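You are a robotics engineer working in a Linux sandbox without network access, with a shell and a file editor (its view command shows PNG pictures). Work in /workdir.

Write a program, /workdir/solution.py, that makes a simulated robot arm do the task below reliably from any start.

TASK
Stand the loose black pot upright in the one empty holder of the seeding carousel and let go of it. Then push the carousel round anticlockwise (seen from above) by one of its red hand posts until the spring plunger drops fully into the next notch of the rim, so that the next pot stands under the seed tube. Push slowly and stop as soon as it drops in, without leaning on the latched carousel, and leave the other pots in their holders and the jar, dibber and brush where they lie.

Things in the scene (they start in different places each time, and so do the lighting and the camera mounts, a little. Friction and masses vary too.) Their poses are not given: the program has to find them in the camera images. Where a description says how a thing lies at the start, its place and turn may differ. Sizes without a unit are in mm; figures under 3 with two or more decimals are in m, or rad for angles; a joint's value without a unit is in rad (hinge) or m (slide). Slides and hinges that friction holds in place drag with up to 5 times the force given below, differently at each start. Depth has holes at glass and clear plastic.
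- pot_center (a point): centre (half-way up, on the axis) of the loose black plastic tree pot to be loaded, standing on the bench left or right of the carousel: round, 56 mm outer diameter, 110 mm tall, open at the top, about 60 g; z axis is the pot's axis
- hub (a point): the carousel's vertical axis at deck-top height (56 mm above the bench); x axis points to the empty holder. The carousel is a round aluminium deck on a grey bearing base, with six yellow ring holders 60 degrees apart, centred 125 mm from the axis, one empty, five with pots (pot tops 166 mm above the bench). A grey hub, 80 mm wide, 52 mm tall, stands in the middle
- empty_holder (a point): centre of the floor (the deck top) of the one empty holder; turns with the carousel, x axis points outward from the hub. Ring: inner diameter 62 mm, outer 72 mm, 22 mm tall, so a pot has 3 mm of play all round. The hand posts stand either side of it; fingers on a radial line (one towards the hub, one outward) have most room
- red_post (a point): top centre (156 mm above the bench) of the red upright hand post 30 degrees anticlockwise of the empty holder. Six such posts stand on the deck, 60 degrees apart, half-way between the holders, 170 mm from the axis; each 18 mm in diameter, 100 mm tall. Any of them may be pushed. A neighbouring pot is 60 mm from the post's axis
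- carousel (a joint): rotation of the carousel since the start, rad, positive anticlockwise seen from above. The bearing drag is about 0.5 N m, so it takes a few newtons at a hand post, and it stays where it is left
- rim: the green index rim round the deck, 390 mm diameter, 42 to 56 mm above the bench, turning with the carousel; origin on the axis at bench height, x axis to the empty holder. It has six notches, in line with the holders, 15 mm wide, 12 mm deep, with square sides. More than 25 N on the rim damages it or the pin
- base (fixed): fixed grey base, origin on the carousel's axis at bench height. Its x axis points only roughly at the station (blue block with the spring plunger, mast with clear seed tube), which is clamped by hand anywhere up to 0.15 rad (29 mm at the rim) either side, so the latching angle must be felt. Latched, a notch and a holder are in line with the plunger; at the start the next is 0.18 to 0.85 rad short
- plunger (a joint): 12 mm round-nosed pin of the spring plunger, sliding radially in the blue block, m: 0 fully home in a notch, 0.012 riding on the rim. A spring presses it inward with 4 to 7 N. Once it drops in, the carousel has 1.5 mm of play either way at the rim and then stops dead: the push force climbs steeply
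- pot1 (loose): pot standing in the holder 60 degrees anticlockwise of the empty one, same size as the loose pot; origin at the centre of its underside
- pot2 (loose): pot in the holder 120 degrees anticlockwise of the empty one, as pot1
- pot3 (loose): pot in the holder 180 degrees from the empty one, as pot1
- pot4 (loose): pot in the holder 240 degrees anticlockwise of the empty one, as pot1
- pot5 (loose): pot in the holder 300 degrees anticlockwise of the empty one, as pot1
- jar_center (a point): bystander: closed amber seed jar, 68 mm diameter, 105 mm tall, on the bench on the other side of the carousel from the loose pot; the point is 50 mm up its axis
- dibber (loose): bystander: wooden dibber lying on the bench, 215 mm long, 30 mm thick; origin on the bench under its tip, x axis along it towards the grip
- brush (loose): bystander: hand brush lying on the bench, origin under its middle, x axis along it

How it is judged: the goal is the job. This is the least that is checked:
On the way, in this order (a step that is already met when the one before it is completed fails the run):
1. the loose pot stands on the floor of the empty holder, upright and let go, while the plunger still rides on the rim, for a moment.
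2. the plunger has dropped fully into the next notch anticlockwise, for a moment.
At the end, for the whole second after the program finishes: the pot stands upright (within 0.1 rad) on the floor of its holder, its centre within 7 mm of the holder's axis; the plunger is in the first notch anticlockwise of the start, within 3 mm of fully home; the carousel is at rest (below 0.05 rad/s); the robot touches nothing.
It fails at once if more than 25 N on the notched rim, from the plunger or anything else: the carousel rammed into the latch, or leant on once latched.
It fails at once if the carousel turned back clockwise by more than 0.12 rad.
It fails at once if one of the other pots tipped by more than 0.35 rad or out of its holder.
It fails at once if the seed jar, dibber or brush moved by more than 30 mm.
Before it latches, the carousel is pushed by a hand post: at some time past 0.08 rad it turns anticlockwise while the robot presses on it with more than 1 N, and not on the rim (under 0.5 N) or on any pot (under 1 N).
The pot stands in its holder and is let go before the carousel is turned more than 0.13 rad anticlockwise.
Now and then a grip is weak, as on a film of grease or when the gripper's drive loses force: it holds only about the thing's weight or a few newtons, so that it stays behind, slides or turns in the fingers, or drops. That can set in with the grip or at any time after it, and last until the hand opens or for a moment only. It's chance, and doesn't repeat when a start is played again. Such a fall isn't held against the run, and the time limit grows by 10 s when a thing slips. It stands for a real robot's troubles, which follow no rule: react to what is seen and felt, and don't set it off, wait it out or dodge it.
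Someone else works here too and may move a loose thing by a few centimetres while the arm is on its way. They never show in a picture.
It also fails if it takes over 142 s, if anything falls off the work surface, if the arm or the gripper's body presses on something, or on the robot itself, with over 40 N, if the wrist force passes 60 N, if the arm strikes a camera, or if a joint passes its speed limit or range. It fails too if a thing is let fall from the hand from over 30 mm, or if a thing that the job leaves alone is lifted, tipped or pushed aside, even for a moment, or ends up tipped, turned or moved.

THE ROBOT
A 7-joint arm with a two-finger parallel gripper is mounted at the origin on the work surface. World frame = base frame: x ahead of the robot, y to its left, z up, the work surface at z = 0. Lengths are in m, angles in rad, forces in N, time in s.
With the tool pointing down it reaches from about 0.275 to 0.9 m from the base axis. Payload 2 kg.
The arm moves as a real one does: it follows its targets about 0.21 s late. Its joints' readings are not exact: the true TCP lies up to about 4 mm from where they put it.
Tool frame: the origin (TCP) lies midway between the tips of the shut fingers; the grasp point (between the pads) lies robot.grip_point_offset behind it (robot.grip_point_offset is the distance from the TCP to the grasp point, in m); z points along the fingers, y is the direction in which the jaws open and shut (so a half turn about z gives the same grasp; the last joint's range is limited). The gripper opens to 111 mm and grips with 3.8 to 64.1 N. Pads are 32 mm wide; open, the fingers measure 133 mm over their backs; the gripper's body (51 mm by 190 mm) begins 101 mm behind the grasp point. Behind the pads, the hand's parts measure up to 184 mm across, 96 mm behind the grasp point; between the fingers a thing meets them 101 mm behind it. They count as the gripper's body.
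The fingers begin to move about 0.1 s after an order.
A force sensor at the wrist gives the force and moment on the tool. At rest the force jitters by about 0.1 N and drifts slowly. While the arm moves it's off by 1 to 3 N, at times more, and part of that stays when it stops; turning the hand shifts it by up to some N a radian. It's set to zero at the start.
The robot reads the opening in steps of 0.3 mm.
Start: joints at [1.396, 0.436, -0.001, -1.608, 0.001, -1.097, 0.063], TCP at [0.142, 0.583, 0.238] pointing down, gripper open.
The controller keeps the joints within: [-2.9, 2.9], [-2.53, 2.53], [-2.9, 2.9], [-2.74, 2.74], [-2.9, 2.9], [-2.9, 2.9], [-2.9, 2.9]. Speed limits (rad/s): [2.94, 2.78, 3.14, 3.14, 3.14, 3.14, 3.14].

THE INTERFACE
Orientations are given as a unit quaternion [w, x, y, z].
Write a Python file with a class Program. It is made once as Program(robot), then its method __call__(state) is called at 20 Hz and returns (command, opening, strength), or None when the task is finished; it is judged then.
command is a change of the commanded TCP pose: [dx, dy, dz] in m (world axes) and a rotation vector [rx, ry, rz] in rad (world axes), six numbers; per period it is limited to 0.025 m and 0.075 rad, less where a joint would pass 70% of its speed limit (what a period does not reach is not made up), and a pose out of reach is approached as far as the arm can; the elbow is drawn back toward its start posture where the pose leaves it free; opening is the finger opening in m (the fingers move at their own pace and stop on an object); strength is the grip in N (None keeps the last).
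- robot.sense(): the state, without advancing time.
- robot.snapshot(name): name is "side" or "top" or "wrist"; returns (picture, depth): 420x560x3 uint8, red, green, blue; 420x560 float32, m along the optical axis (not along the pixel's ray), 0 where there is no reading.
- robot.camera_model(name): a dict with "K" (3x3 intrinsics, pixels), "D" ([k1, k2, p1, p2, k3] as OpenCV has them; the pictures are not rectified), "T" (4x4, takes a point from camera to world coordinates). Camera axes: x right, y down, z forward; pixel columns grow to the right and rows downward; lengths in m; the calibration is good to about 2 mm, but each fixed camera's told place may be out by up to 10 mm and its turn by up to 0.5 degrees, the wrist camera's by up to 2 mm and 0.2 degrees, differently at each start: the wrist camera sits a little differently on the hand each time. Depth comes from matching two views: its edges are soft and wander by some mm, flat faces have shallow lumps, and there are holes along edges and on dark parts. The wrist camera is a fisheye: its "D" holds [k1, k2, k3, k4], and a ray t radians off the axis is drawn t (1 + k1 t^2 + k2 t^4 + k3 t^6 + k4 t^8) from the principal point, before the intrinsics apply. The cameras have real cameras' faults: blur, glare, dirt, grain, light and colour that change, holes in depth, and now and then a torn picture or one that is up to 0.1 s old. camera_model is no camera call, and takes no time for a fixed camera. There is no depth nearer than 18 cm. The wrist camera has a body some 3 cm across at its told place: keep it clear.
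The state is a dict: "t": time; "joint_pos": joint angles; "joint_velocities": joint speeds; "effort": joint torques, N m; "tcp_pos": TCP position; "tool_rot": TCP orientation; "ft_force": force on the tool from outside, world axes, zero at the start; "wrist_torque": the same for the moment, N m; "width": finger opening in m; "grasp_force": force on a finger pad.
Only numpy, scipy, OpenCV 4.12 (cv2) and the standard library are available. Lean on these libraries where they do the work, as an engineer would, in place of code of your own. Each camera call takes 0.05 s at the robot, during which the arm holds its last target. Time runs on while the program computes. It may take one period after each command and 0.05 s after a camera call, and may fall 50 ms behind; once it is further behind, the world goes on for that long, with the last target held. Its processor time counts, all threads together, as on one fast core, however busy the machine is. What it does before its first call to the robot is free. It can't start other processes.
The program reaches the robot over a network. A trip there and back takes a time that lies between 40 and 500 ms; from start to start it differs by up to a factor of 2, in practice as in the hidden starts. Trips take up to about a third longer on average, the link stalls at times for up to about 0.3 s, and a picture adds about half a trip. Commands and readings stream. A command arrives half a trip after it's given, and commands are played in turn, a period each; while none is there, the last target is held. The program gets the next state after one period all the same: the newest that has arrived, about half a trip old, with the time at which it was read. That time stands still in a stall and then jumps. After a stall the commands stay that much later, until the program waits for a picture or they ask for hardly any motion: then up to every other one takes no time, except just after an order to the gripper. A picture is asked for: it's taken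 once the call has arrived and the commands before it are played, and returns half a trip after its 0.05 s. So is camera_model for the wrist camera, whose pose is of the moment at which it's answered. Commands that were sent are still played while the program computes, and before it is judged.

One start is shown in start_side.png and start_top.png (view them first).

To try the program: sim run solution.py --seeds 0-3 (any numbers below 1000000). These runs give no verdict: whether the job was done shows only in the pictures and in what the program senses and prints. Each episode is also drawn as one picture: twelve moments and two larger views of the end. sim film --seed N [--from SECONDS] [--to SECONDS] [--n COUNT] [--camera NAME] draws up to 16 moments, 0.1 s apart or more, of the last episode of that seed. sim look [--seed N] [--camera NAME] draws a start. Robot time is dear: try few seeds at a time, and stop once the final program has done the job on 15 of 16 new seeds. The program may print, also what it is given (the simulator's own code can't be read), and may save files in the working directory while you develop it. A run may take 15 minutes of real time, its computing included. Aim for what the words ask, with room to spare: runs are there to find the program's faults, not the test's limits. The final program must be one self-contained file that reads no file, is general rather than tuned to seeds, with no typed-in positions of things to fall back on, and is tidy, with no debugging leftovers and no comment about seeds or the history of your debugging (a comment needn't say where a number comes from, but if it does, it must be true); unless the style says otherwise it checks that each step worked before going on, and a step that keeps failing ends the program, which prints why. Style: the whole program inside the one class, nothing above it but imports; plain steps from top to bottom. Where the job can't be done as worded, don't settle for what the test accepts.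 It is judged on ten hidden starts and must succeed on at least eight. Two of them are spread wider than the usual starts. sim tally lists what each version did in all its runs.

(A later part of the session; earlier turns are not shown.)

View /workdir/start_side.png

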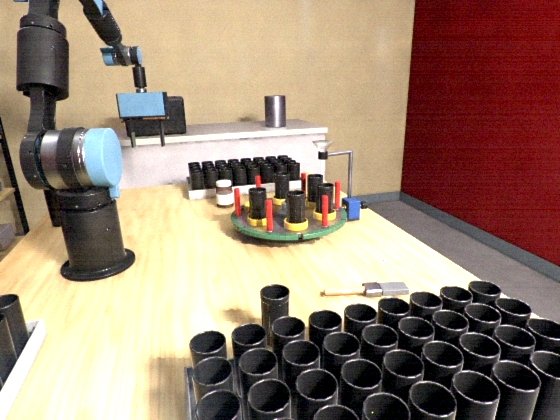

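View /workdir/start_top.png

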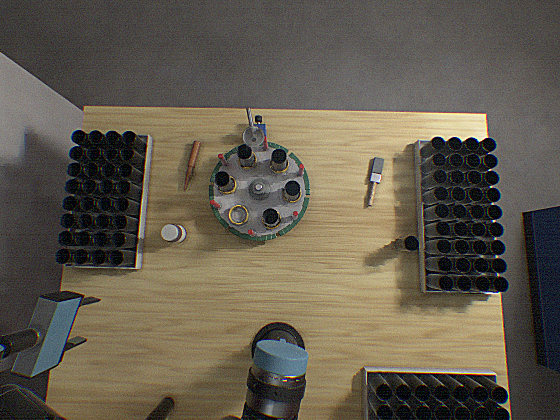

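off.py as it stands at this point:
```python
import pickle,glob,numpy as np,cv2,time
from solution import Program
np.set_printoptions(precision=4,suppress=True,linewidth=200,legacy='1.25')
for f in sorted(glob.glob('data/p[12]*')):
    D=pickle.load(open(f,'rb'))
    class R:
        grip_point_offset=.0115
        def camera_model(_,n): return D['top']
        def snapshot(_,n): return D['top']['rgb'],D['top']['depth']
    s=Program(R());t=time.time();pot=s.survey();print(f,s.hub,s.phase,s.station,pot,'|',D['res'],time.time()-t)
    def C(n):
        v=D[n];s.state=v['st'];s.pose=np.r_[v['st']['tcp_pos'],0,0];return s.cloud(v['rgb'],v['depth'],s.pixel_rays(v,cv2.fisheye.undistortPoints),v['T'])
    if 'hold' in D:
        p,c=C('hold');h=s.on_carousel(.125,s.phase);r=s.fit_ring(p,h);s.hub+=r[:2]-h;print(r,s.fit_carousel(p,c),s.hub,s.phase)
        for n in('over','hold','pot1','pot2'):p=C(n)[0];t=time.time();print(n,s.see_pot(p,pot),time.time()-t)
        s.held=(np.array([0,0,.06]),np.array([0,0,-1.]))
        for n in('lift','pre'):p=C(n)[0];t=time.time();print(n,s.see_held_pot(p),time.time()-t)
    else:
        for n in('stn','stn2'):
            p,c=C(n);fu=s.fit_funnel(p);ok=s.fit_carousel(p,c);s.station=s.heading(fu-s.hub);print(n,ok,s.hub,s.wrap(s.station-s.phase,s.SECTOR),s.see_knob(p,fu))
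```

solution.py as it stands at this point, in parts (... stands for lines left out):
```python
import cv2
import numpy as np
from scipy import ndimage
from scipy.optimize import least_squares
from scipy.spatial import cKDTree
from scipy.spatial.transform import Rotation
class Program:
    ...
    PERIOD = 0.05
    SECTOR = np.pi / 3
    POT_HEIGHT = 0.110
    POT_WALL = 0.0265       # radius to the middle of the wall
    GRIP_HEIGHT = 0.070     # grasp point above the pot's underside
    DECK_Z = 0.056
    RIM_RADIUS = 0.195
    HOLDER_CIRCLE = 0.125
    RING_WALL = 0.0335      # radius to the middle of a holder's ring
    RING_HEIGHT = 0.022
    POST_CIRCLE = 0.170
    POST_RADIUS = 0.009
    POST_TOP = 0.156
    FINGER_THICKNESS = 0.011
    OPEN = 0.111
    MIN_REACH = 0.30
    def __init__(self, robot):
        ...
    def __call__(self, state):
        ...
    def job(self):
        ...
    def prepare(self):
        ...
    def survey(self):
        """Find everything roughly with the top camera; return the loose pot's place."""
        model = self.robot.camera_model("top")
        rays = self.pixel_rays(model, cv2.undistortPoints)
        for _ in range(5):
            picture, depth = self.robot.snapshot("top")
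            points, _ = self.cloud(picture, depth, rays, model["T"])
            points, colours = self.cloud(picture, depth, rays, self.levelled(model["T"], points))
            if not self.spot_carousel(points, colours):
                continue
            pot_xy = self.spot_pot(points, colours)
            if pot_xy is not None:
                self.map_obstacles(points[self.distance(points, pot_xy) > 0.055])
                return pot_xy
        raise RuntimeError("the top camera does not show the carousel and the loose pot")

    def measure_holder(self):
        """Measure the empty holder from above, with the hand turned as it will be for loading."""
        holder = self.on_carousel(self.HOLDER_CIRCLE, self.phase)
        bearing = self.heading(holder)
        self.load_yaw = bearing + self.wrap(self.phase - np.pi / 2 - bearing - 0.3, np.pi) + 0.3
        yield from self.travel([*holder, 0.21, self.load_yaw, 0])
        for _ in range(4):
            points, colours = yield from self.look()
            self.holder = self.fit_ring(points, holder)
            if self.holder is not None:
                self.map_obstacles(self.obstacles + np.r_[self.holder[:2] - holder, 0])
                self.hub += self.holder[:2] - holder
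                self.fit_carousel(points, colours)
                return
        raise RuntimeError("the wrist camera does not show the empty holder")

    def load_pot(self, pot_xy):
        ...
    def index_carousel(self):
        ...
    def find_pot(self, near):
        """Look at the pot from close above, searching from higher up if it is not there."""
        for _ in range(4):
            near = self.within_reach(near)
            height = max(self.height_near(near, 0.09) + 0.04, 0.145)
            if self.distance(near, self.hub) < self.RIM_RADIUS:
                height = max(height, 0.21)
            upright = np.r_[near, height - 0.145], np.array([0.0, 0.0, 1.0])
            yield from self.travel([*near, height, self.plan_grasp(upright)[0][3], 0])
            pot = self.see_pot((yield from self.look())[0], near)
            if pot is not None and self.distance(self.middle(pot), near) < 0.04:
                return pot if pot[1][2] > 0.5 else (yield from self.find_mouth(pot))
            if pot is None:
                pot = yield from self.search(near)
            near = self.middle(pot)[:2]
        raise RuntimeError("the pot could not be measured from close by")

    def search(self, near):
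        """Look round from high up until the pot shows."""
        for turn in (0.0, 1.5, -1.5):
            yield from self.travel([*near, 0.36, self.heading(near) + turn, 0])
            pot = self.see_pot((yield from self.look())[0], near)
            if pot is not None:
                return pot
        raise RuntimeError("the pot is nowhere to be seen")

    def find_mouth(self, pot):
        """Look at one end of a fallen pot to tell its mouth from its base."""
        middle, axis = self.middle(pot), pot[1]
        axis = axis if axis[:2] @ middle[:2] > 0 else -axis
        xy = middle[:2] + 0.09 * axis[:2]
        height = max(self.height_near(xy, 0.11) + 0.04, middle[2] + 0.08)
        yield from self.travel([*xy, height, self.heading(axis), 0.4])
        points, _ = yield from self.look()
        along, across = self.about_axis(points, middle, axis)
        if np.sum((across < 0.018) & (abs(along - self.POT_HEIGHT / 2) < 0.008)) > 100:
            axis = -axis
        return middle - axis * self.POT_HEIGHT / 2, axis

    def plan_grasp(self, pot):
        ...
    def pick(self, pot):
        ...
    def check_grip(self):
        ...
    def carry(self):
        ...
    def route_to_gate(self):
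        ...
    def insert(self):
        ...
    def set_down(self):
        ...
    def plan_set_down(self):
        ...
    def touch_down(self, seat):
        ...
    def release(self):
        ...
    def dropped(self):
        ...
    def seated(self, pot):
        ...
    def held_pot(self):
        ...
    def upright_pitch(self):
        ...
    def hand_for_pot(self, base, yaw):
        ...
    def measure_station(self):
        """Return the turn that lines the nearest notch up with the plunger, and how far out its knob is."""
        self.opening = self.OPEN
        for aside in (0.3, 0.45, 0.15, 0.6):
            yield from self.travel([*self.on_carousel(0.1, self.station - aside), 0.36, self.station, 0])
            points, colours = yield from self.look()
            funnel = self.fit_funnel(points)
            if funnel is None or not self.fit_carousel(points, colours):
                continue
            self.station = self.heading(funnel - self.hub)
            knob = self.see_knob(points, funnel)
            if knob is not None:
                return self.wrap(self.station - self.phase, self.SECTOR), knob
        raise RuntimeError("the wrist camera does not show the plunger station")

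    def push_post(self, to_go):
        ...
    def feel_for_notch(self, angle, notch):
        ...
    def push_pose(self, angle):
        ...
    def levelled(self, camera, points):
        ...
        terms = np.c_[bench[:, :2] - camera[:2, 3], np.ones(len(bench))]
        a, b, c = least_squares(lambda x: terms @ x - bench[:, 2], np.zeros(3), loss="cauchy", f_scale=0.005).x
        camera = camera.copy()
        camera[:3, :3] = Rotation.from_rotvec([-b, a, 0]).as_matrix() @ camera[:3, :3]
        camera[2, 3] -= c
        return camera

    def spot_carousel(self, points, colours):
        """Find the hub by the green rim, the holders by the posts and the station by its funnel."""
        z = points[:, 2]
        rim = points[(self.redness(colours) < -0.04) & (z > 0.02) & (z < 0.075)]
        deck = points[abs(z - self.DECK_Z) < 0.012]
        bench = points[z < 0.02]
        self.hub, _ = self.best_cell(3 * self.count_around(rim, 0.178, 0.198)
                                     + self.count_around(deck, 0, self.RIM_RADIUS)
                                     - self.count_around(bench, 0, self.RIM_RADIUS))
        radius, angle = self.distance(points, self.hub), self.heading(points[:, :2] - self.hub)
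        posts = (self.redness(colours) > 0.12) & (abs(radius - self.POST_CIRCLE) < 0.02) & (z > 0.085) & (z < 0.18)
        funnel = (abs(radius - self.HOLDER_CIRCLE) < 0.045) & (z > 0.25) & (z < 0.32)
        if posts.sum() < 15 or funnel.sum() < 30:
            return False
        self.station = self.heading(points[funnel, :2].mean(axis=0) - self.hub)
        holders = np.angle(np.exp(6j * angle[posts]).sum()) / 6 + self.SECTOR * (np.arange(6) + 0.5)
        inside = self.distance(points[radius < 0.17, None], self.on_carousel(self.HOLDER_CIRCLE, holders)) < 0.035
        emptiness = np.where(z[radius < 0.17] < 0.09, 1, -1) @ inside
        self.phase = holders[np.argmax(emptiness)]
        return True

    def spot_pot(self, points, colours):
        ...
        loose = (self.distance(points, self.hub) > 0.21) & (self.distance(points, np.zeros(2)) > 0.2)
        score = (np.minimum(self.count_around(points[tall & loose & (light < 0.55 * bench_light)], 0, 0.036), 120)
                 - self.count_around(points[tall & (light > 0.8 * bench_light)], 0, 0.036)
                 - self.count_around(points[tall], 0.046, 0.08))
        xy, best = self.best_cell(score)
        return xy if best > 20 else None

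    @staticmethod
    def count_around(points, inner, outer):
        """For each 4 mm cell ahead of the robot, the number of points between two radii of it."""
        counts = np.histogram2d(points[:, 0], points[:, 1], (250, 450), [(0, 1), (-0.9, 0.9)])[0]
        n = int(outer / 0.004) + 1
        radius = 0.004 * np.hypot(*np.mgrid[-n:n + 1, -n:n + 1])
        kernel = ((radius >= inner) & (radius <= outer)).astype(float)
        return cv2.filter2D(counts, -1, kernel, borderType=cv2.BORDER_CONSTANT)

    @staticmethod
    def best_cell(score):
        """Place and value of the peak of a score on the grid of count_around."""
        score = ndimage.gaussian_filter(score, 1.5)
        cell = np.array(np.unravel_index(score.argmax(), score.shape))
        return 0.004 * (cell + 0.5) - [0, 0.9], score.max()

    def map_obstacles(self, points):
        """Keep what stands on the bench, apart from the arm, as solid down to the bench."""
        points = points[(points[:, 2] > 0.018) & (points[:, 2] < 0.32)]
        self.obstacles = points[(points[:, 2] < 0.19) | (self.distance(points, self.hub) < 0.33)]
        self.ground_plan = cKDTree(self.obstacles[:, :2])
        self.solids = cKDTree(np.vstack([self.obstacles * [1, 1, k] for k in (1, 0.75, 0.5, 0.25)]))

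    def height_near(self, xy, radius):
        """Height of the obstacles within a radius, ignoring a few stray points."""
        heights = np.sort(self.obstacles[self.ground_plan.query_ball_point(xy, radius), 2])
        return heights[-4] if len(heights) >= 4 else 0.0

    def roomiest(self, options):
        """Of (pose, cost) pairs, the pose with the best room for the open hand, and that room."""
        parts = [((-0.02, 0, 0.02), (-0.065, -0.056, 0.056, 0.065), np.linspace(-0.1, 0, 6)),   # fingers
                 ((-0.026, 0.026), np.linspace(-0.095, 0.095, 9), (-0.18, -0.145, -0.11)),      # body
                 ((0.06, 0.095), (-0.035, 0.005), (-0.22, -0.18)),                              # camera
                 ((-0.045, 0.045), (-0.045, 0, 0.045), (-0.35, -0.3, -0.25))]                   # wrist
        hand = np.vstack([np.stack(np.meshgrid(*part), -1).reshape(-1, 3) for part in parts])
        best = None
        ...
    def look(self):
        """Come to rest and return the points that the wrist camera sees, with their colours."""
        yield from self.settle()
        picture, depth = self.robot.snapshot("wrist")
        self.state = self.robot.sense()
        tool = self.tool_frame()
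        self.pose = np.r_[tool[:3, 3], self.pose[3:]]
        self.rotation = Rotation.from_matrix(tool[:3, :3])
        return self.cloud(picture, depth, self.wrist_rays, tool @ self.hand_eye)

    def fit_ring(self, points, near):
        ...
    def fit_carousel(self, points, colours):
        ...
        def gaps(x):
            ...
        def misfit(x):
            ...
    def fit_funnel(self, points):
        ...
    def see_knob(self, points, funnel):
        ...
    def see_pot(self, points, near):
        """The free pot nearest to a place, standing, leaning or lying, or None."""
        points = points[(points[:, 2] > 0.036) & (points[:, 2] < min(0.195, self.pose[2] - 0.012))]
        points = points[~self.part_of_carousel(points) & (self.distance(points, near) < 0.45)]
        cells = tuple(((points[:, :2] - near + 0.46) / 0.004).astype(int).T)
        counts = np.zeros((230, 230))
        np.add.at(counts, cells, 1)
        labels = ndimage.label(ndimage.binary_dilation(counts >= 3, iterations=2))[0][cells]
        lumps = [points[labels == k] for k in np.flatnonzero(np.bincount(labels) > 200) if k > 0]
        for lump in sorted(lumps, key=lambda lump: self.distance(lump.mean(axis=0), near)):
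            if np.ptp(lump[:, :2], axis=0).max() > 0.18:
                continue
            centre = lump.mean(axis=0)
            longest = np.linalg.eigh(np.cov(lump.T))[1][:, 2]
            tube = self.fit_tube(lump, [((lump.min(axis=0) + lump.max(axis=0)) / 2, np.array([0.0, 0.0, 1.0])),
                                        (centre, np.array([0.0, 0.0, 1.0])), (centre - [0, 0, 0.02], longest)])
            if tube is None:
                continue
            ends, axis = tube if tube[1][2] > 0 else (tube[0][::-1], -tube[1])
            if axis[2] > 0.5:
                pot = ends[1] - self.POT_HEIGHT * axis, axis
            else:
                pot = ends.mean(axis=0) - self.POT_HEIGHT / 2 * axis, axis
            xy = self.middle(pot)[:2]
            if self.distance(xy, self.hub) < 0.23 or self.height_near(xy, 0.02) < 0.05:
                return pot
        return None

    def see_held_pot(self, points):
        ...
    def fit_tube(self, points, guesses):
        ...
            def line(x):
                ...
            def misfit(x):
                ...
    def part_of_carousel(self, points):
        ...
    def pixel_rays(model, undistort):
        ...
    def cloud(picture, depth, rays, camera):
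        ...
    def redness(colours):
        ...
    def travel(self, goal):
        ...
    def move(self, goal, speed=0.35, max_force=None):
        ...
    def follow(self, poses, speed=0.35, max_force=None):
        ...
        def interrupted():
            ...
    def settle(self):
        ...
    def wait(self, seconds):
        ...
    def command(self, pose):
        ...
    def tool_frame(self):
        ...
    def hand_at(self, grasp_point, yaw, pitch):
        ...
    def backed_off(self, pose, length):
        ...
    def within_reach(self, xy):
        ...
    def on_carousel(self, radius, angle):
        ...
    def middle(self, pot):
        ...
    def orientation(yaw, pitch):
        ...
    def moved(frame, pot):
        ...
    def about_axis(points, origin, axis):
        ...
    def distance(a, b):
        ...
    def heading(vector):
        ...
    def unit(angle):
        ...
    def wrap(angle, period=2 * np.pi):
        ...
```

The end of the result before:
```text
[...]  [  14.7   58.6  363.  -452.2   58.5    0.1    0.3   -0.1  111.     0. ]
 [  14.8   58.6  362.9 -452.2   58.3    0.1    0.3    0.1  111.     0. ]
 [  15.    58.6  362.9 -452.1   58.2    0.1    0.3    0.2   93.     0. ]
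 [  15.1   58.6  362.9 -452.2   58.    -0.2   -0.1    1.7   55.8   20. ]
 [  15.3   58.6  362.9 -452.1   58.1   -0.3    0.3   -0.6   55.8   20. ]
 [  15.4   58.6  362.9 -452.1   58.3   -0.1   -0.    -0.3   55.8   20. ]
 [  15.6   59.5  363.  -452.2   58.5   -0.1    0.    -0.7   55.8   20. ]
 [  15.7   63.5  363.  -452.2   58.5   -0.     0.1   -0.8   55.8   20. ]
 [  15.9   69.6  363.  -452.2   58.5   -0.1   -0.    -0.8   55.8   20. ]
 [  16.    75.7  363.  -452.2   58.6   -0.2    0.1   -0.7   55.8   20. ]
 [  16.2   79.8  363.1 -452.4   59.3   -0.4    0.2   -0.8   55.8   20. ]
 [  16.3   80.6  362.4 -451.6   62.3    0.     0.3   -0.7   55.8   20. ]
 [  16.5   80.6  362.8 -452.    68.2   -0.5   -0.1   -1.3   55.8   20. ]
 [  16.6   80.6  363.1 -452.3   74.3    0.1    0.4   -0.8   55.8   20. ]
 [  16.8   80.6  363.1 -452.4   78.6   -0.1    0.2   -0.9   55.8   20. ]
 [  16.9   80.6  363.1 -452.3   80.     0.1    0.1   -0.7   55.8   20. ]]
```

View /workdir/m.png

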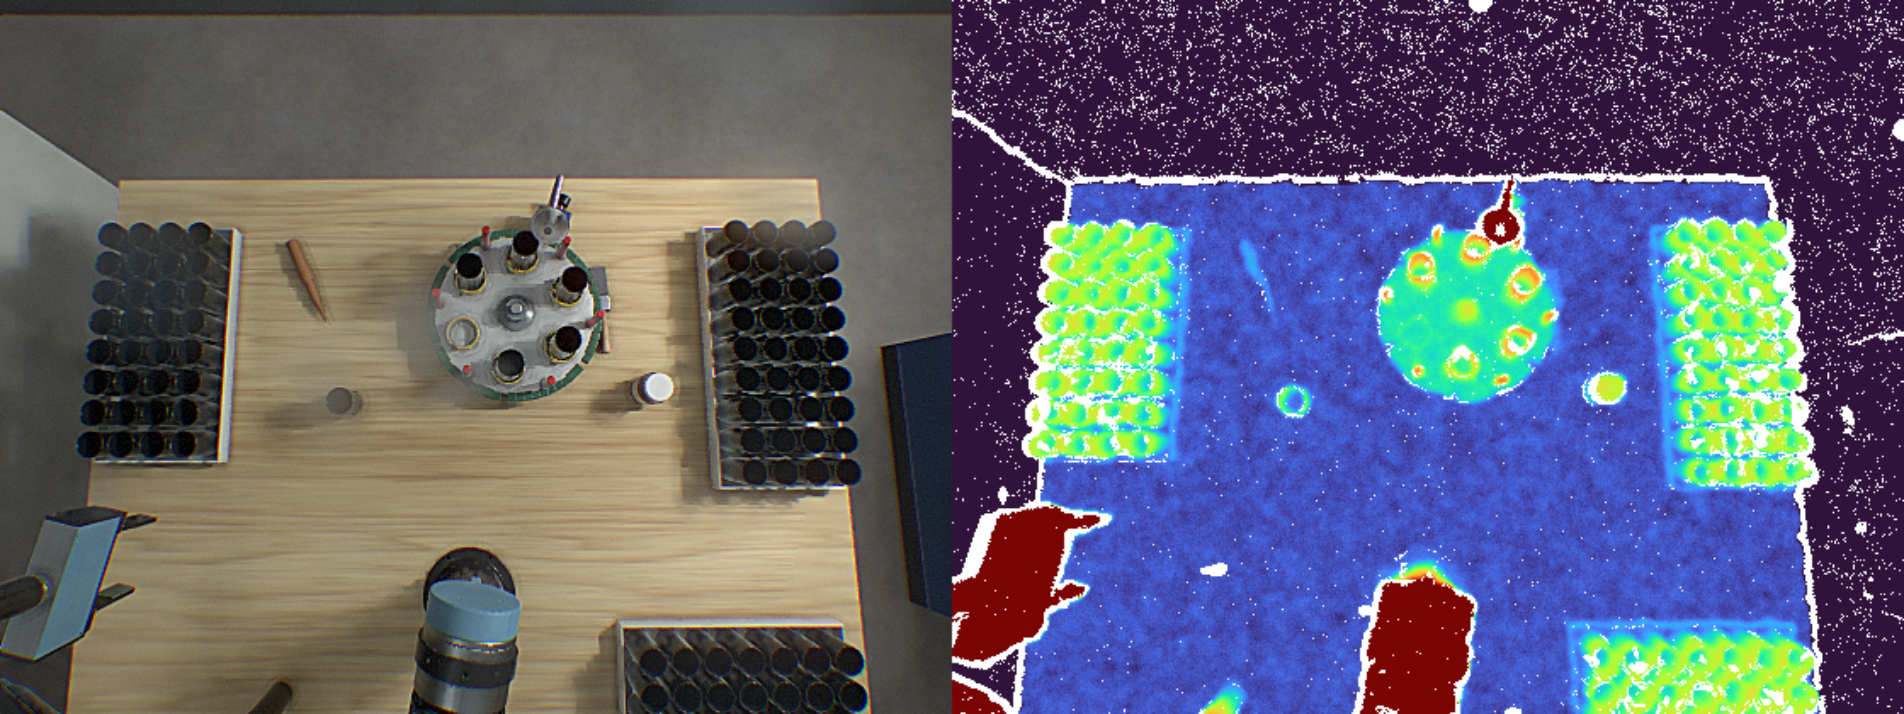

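```bash
cd /workdir; cat > ed.py <<'E'
import re
def load(): return open('solution.py').read()
def rep(a,b):
    s=load(); assert s.count(a)==1,(s.count(a),a); open('solution.py','w').write(s.replace(a,b))
def meth(name,new):
    s=load(); m=re.search(r'(    @staticmethod\n)?    def %s\(.*?\n\n(?=    (def |@|# ---))'%name,s,re.S); assert m,name
    open('solution.py','w').write(s[:m.start()]+(new.strip('\n')+'\n\n' if new else '')+s[m.end():])
E
python3 - <<'E'
from ed import *
meth('spot_carousel','''
    def spot_carousel(self, points):
        """Find the hub by the deck's disc, the holders by the posts and the station by its funnel."""
        z, cell = points[:, 2], 0.004
        votes = 1.0 * (abs(z - self.DECK_Z) < 0.012) - 1.0 * (z < 0.02)
        grid = np.histogram2d(points[:, 0], points[:, 1], (300, 450), [(0, 1.2), (-0.9, 0.9)], weights=votes)[0]
        disc = 1.0 * (cell * np.hypot(*np.mgrid[-50:51, -50:51]) < self.RIM_RADIUS)
        match = cv2.filter2D(grid, -1, disc, borderType=cv2.BORDER_CONSTANT)
        self.hub = cell * (np.array(np.unravel_index(match.argmax(), match.shape)) + 0.5) - [0, 0.9]

        points = points[self.distance(points, self.hub) < self.RIM_RADIUS]
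        z, radius = points[:, 2], self.distance(points, self.hub)
        posts = points[(radius > self.POST_CIRCLE - self.POST_RADIUS) & (z > 0.1) & (z < 0.17), :2]
        funnel = points[(abs(radius - self.HOLDER_CIRCLE) < 0.045) & (z > 0.25) & (z < 0.32), :2]
        if len(posts) < 15 or len(funnel) < 30:
            return False
        self.station = self.heading(funnel.mean(axis=0) - self.hub)
        holders = self.holder_angle(posts) + self.SECTOR * np.arange(6)
        inside = self.distance(points[:, None], self.on_carousel(self.HOLDER_CIRCLE, holders)) < 0.035
        emptiness = np.where(z < 0.09, 1, -1) @ inside
        self.phase = holders[np.argmax(emptiness)]
        return emptiness.max() > 0.7 * inside.sum(axis=0).max()
''')
meth('spot_pot','''
    def spot_pot(self, points, brightness):
        """The place of the pot-sized thing that stands by itself and is hollow, or None."""
        tall = (points[:, 2] > 0.045) & (points[:, 2] < 0.2) & (self.distance(points, self.hub) > 0.21)
        points, brightness = points[tall], brightness[tall]
        found = []
        for members in self.lumps(points, 1):
            lump = points[members]
            low, high = np.percentile(lump, [2, 98], axis=0)
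            xy, size = (low + high)[:2] / 2, (high - low)[:2].max()
            neighbours = np.sum(self.distance(points[~members], xy) < 0.06)
            lid = np.mean(lump[:, 2] > high[2] - 0.012)
            if len(lump) > 30 and 0.035 < size < 0.09 and 0.07 < high[2] < 0.135 and neighbours < 15 and lid < 0.5:
                found.append((np.median(brightness[members]), xy))
        return min(found, key=lambda item: item[0])[1] if found else None
''')
meth('count_around','');meth('best_cell','');meth('redness','')
meth('cloud','''
    @staticmethod
    def cloud(depth, rays, camera):
        """World points of the pixels that have a depth."""
        return (rays[depth > 0] * depth[depth > 0, None]) @ camera[:3, :3].T + camera[:3, 3]

    @staticmethod
    def lumps(points, density):
        """Masks of the groups of points that hang together, seen from above on a 4 mm grid."""
        if len(points) == 0:
            return []
        cells = ((points[:, :2] - points[:, :2].min(axis=0)) / 0.004).astype(int)
        counts = np.zeros(cells.max(axis=0) + 1)
        np.add.at(counts, tuple(cells.T), 1)
        grid, count = ndimage.label(ndimage.binary_dilation(counts >= density, iterations=2))
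        labels = grid[tuple(cells.T)]
        return [labels == k for k in range(1, count + 1)]

    def holder_angle(self, posts):
        """The angle of some holder, from points on the posts."""
        return np.angle(np.exp(6j * self.heading(posts[:, :2] - self.hub)).sum()) / 6 + self.SECTOR / 2
''')
rep('''            points, _ = self.cloud(picture, depth, rays, model["T"])
            points, colours = self.cloud(picture, depth, rays, self.levelled(model["T"], points))
            if not self.spot_carousel(points, colours):
                continue
            pot_xy = self.spot_pot(points, colours)
''','''            camera = self.levelled(model["T"], self.cloud(depth, rays, model["T"]))
            points = self.cloud(depth, rays, camera)
            if not self.spot_carousel(points):
                continue
            pot_xy = self.spot_pot(points, picture[depth > 0].mean(axis=1))
''')
rep('''        tall = (points[:, 2] > 0.045) & (points[:, 2] < 0.2) & (self.distance(points, self.hub) > 0.21)
''','''        tall = ((points[:, 2] > 0.045) & (points[:, 2] < 0.2) & (points[:, 0] > 0)
                & (self.distance(points, self.hub) > 0.21) & (np.linalg.norm(points, axis=1) < 1.0))
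''')
rep('''sees, with their colours."""''','''sees."""''')
rep('''        picture, depth = self.robot.snapshot("wrist")''','''        _, depth = self.robot.snapshot("wrist")''')
rep('self.cloud(picture, depth, self.wrist_rays','self.cloud(depth, self.wrist_rays')
s=load().replace('points, colours = yield','points = yield').replace('points, _ = yield','points = yield').replace('(yield from self.look())[0]','(yield from self.look())').replace('fit_carousel(points, colours)','fit_carousel(points)');open('solution.py','w').write(s)
meth('fit_carousel','''
    def fit_carousel(self, points):
        """Refine the hub's place and the carousel's turn from the posts and the hub; true if they show."""
        radius, z = self.distance(points, self.hub), points[:, 2]
        posts = points[(radius > 0.16) & (radius < 0.19) & (z > 0.11) & (z < 0.163)]
        if len(posts) < 100:
            return False
        boss = points[(radius < 0.022) & (z > 0.1) & (z < 0.14)]
        boss = boss[boss[:, 2] > np.percentile(boss[:, 2], 90) - 0.004] if len(boss) else boss

        def gaps(x, points):
            centres = x[:2] + self.POST_CIRCLE * self.unit(x[2] + self.SECTOR * (np.arange(6) + 0.5))
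            return self.distance(points[:, None], centres) - self.POST_RADIUS

        def misfit(x):
            gap = gaps(x, posts).min(axis=1)
            return np.where(posts[:, 2] > self.POST_TOP - 0.006, np.maximum(gap, 0), gap)

        x = np.r_[self.hub, self.phase + self.wrap(self.holder_angle(posts) - self.phase, self.SECTOR)]
        posts = points[(radius < 0.2) & (z > 0.11) & (z < 0.163)]
        posts = posts[gaps(x, posts).min(axis=1) < 0.012]
        x = least_squares(misfit, x, loss="soft_l1", f_scale=0.001).x
        if np.sum((gaps(x, posts) < 0.002).sum(axis=0) > 40) < 2 or self.distance(x, self.hub) > 0.015:
            return False
        self.hub, self.phase = x[:2], x[2]
        return True
''')
rep('''        cells = tuple(((points[:, :2] - near + 0.46) / 0.004).astype(int).T)
        counts = np.zeros((230, 230))
        np.add.at(counts, cells, 1)
        labels = ndimage.label(ndimage.binary_dilation(counts >= 3, iterations=2))[0][cells]
        lumps = [points[labels == k] for k in np.flatnonzero(np.bincount(labels) > 200) if k > 0]
''','''        lumps = [points[members] for members in self.lumps(points, 3) if members.sum() > 200]
''')
E
cat > off2.py <<'E'
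import pickle,glob,numpy as np,cv2,time
from solution import Program
np.set_printoptions(precision=4,suppress=True,linewidth=200,legacy='1.25')
def mk(f):
    D=pickle.load(open(f,'rb'))
    class R:
        grip_point_offset=.0115
        def camera_model(_,n): return D[n]
        def snapshot(_,n): return D['snaps'][0][1] if 'snaps' in D else (D['top']['rgb'],D['top']['depth'])
    s=Program(R());s.pot0=s.survey()
    if 'snaps' in D: s.state=D['snaps'][0][2];s.prepare()
    return s,D
def view(s,sn):
    s.state=sn[2]
    for k,v in sn[3].items(): setattr(s,k,v.copy() if v.ndim else float(v))
    return s.cloud(sn[1][1],s.wrist_rays,s.tool_frame()@s.hand_eye)
def pic(s,sn):
    p=view(s,sn);im,z=sn[1];H=np.zeros(z.shape);H[z>0]=p[:,2]
    h=cv2.applyColorMap(np.clip((H+.02)/.22*255,0,255).astype(np.uint8),cv2.COLORMAP_TURBO);h[z==0]=255
    return np.vstack([im[:340,:,::-1],h[:340]])
if __name__=='__main__':
  I=[]
  for f in sorted(glob.glob('data/p[12]*')+glob.glob('data/r_*')):
    s,D=mk(f);print(f,s.hub,s.phase,s.station,s.pot0)
    for sn in D.get('snaps',[])[-2:]:
        if '364867' in f: continue
        p=view(s,sn);fu=s.fit_funnel(p);ok=s.fit_carousel(p);s.station=s.heading(fu-s.hub);print('   ',ok,s.hub,s.wrap(s.station-s.phase,s.SECTOR),s.see_knob(p,fu),s.distance(fu,s.hub))
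        r=s.distance(p,s.hub);print('     ',np.array([np.median(p[abs(r-x)<.002,2]) for x in np.arange(.002,.05,.004)]), p[(r<.04)&(p[:,2]>.095)].mean(0))
        I.append(pic(s,sn))
  cv2.imwrite('m.png',np.vstack([np.hstack(I[::2]),np.hstack(I[1::2])]))
E
python3 off2.py
```

View /workdir/m.png

```text
data/p1_344290.pkl [ 0.622 -0.042] 2.199792116346226 -0.5462920169572731 [0.5272 0.2864]
data/p1_354444.pkl [0.578 0.098] 2.31752963890486 -0.33385153154041836 [0.4151 0.4495]
data/p1_369914.pkl [ 0.578 -0.134] 2.709265197526753 -0.01971674794719293 [0.5644 0.2875]
Traceback (most recent call last):
  File "/workdir/off2.py", line 24, in <module>
    s,D=mk(f);print(f,s.hub,s.phase,s.station,s.pot0)
        ~~^^^
  File "/workdir/off2.py", line 10, in mk
    s=Program(R());s.pot0=s.survey()
                          ~~~~~~~~^^
  File "/workdir/solution.py", line 83, in survey
    raise RuntimeError("the top camera does not show the carousel and the loose pot")
RuntimeError: the top camera does not show the carousel and the loose pot
```

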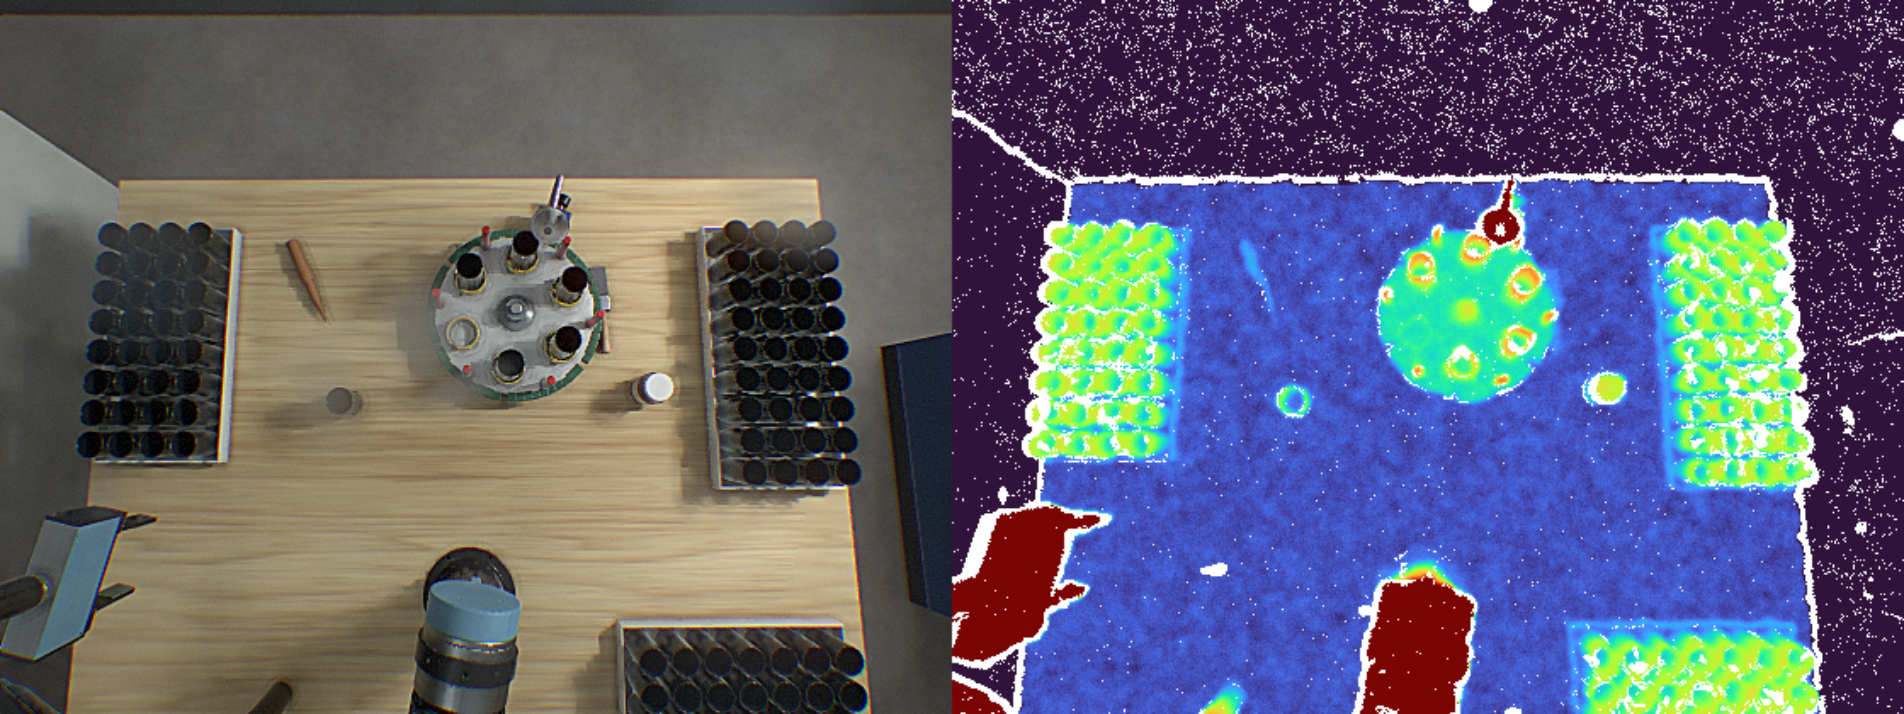

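```bash
cd /workdir; cat > feat.py <<'E'
import pickle,glob,numpy as np
np.set_printoptions(precision=3,suppress=True,linewidth=200,legacy='1.25')
src=open('solution.py').read()
src=src.replace("            if len(lump) > ","            if size<.15 and len(lump)>8: print('    lump',xy,len(lump),round(size,3),round(high[2],3),neighbours,round(lid,2),np.median(brightness[members]).round())\n            if len(lump) > ",1).replace("        return emptiness.max()","        print('  ',len(posts),len(funnel),emptiness,inside.sum(0))\n        return emptiness.max()")
exec(src)
import sys
for f in sys.argv[1:] or sorted(glob.glob('data/p[12]*')+glob.glob('data/r_*')):
    D=pickle.load(open(f,'rb'));im,z=D['snaps'][0][1] if 'snaps' in D else (D['top']['rgb'],D['top']['depth']);m=D['top']
    s=Program(None);rays=s.pixel_rays(m,cv2.undistortPoints);p=s.cloud(z,rays,s.levelled(m['T'],s.cloud(z,rays,m['T'])));print(f)
    s.spot_carousel(p);s.spot_pot(p,im[z>0].mean(1))
E
python3 feat.py
```

```text
data/p1_344290.pkl
   75 267 [ -54  -13  253   10  -63 -152] [246 261 253 166 243 308]
    lump [ 0.05  -0.014] 230 0.126 0.183 1 0.04 68.0
    lump [0.058 0.663] 19 0.092 0.197 1 0.26 139.0
    lump [ 0.42  -0.399] 197 0.063 0.109 0 0.69 240.0
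    lump [0.527 0.286] 114 0.063 0.083 0 0.38 42.0
    lump [ 0.835 -0.176] 101 0.092 0.188 0 0.05 117.0
data/p1_354444.pkl
   112 284 [-44 -37 277  85  76  -7] [264 283 277 223 228 271]
    lump [ 0.062 -0.007] 189 0.101 0.189 0 0.05 77.0
    lump [ 0.36  -0.309] 156 0.065 0.108 0 0.79 248.0
    lump [0.415 0.449] 175 0.072 0.089 0 0.33 50.0
    lump [0.81  0.009] 182 0.074 0.183 1 0.04 143.0
data/p1_369914.pkl
   116 295 [  15   31  263   47  -19 -117] [231 247 263 223 263 313]
    lump [0.07 0.  ] 203 0.088 0.194 0 0.08 73.0
    lump [ 0.425 -0.442] 193 0.066 0.111 0 0.73 246.0
    lump [0.564 0.288] 115 0.057 0.089 0 0.19 20.0
    lump [ 0.812 -0.119] 72 0.04 0.195 6 0.11 104.0
data/p2_338204.pkl
   129 297 [-181   56  266   99  -20  -73] [415 196 266 181 252 253]
    lump [ 0.054 -0.012] 218 0.108 0.195 0 0.04 39.0
    lump [0.367 0.255] 32 0.042 0.08 67 0.44 60.0
    lump [0.372 0.299] 69 0.048 0.08 32 0.36 9.0
    lump [ 0.379 -0.435] 215 0.069 0.111 0 0.73 168.0
    lump [ 0.859 -0.081] 33 0.074 0.193 5 0.06 26.0
data/p2_376355.pkl
   88 311 [-33  79 270  -5 -42 -26] [323 235 270 125 250 278]
    lump [ 0.062 -0.013] 221 0.1 0.182 0 0.05 59.0
    lump [0.37  0.359] 129 0.059 0.089 0 0.17 33.0
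    lump [ 0.433 -0.339] 216 0.06 0.108 0 0.82 221.0
    lump [0.845 0.113] 63 0.092 0.191 1 0.1 58.0
data/p2_379842.pkl
   122 298 [-60  34 268  99  -1 -72] [280 258 268 235 279 336]
    lump [ 0.054 -0.003] 263 0.113 0.192 0 0.05 69.0
    lump [ 0.338 -0.397] 143 0.063 0.085 0 0.34 47.0
    lump [0.443 0.362] 211 0.06 0.111 0 0.78 198.0
    lump [ 0.857 -0.054] 80 0.082 0.162 0 0.02 90.0
data/r_342414.pkl
   122 284 [-20  32 254  51 -58 -34] [254 226 254 257 270 274]
    lump [ 0.055 -0.013] 217 0.127 0.189 0 0.07 97.0
    lump [ 0.367 -0.455] 166 0.066 0.09 0 0.25 52.0
    lump [0.399 0.244] 194 0.06 0.109 0 0.77 230.0
    lump [0.803 0.048] 109 0.097 0.198 0 0.06 122.0
data/r_357350.pkl
   108 266 [-36 268 -20 -54 -79 -98] [192 268 164 194 231 276]
    lump [0.07  0.001] 200 0.112 0.18 0 0.06 46.0
    lump [ 0.427 -0.407] 203 0.072 0.112 0 0.68 194.0
    lump [0.584 0.387] 135 0.056 0.089 0 0.25 16.0
    lump [ 0.821 -0.248] 39 0.068 0.112 6 0.1 35.0
data/r_364867.pkl
   127 301 [ -19  270   62  -33 -102 -195] [291 270 224 217 292 417]
    lump [ 0.064 -0.007] 239 0.128 0.186 0 0.05 49.0
    lump [0.428 0.272] 124 0.059 0.083 0 0.37 86.0
    lump [ 0.447 -0.403] 206 0.064 0.11 0 0.72 214.0
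    lump [ 0.863 -0.212] 46 0.061 0.177 0 0.07 54.0
data/r_369914.pkl
   124 290 [ -33    3  263   36  -26 -113] [191 225 263 262 286 321]
    lump [0.046 0.686] 10 0.056 0.129 3 0.2 137.0
    lump [0.064 0.003] 205 0.101 0.175 0 0.06 57.0
    lump [ 0.427 -0.435] 188 0.056 0.11 0 0.78 231.0
    lump [0.563 0.285] 92 0.053 0.088 0 0.27 12.0
    lump [ 0.819 -0.125] 76 0.056 0.199 12 0.12 80.0
    lump [ 0.831 -0.161] 12 0.034 0.109 73 0.33 99.0
```

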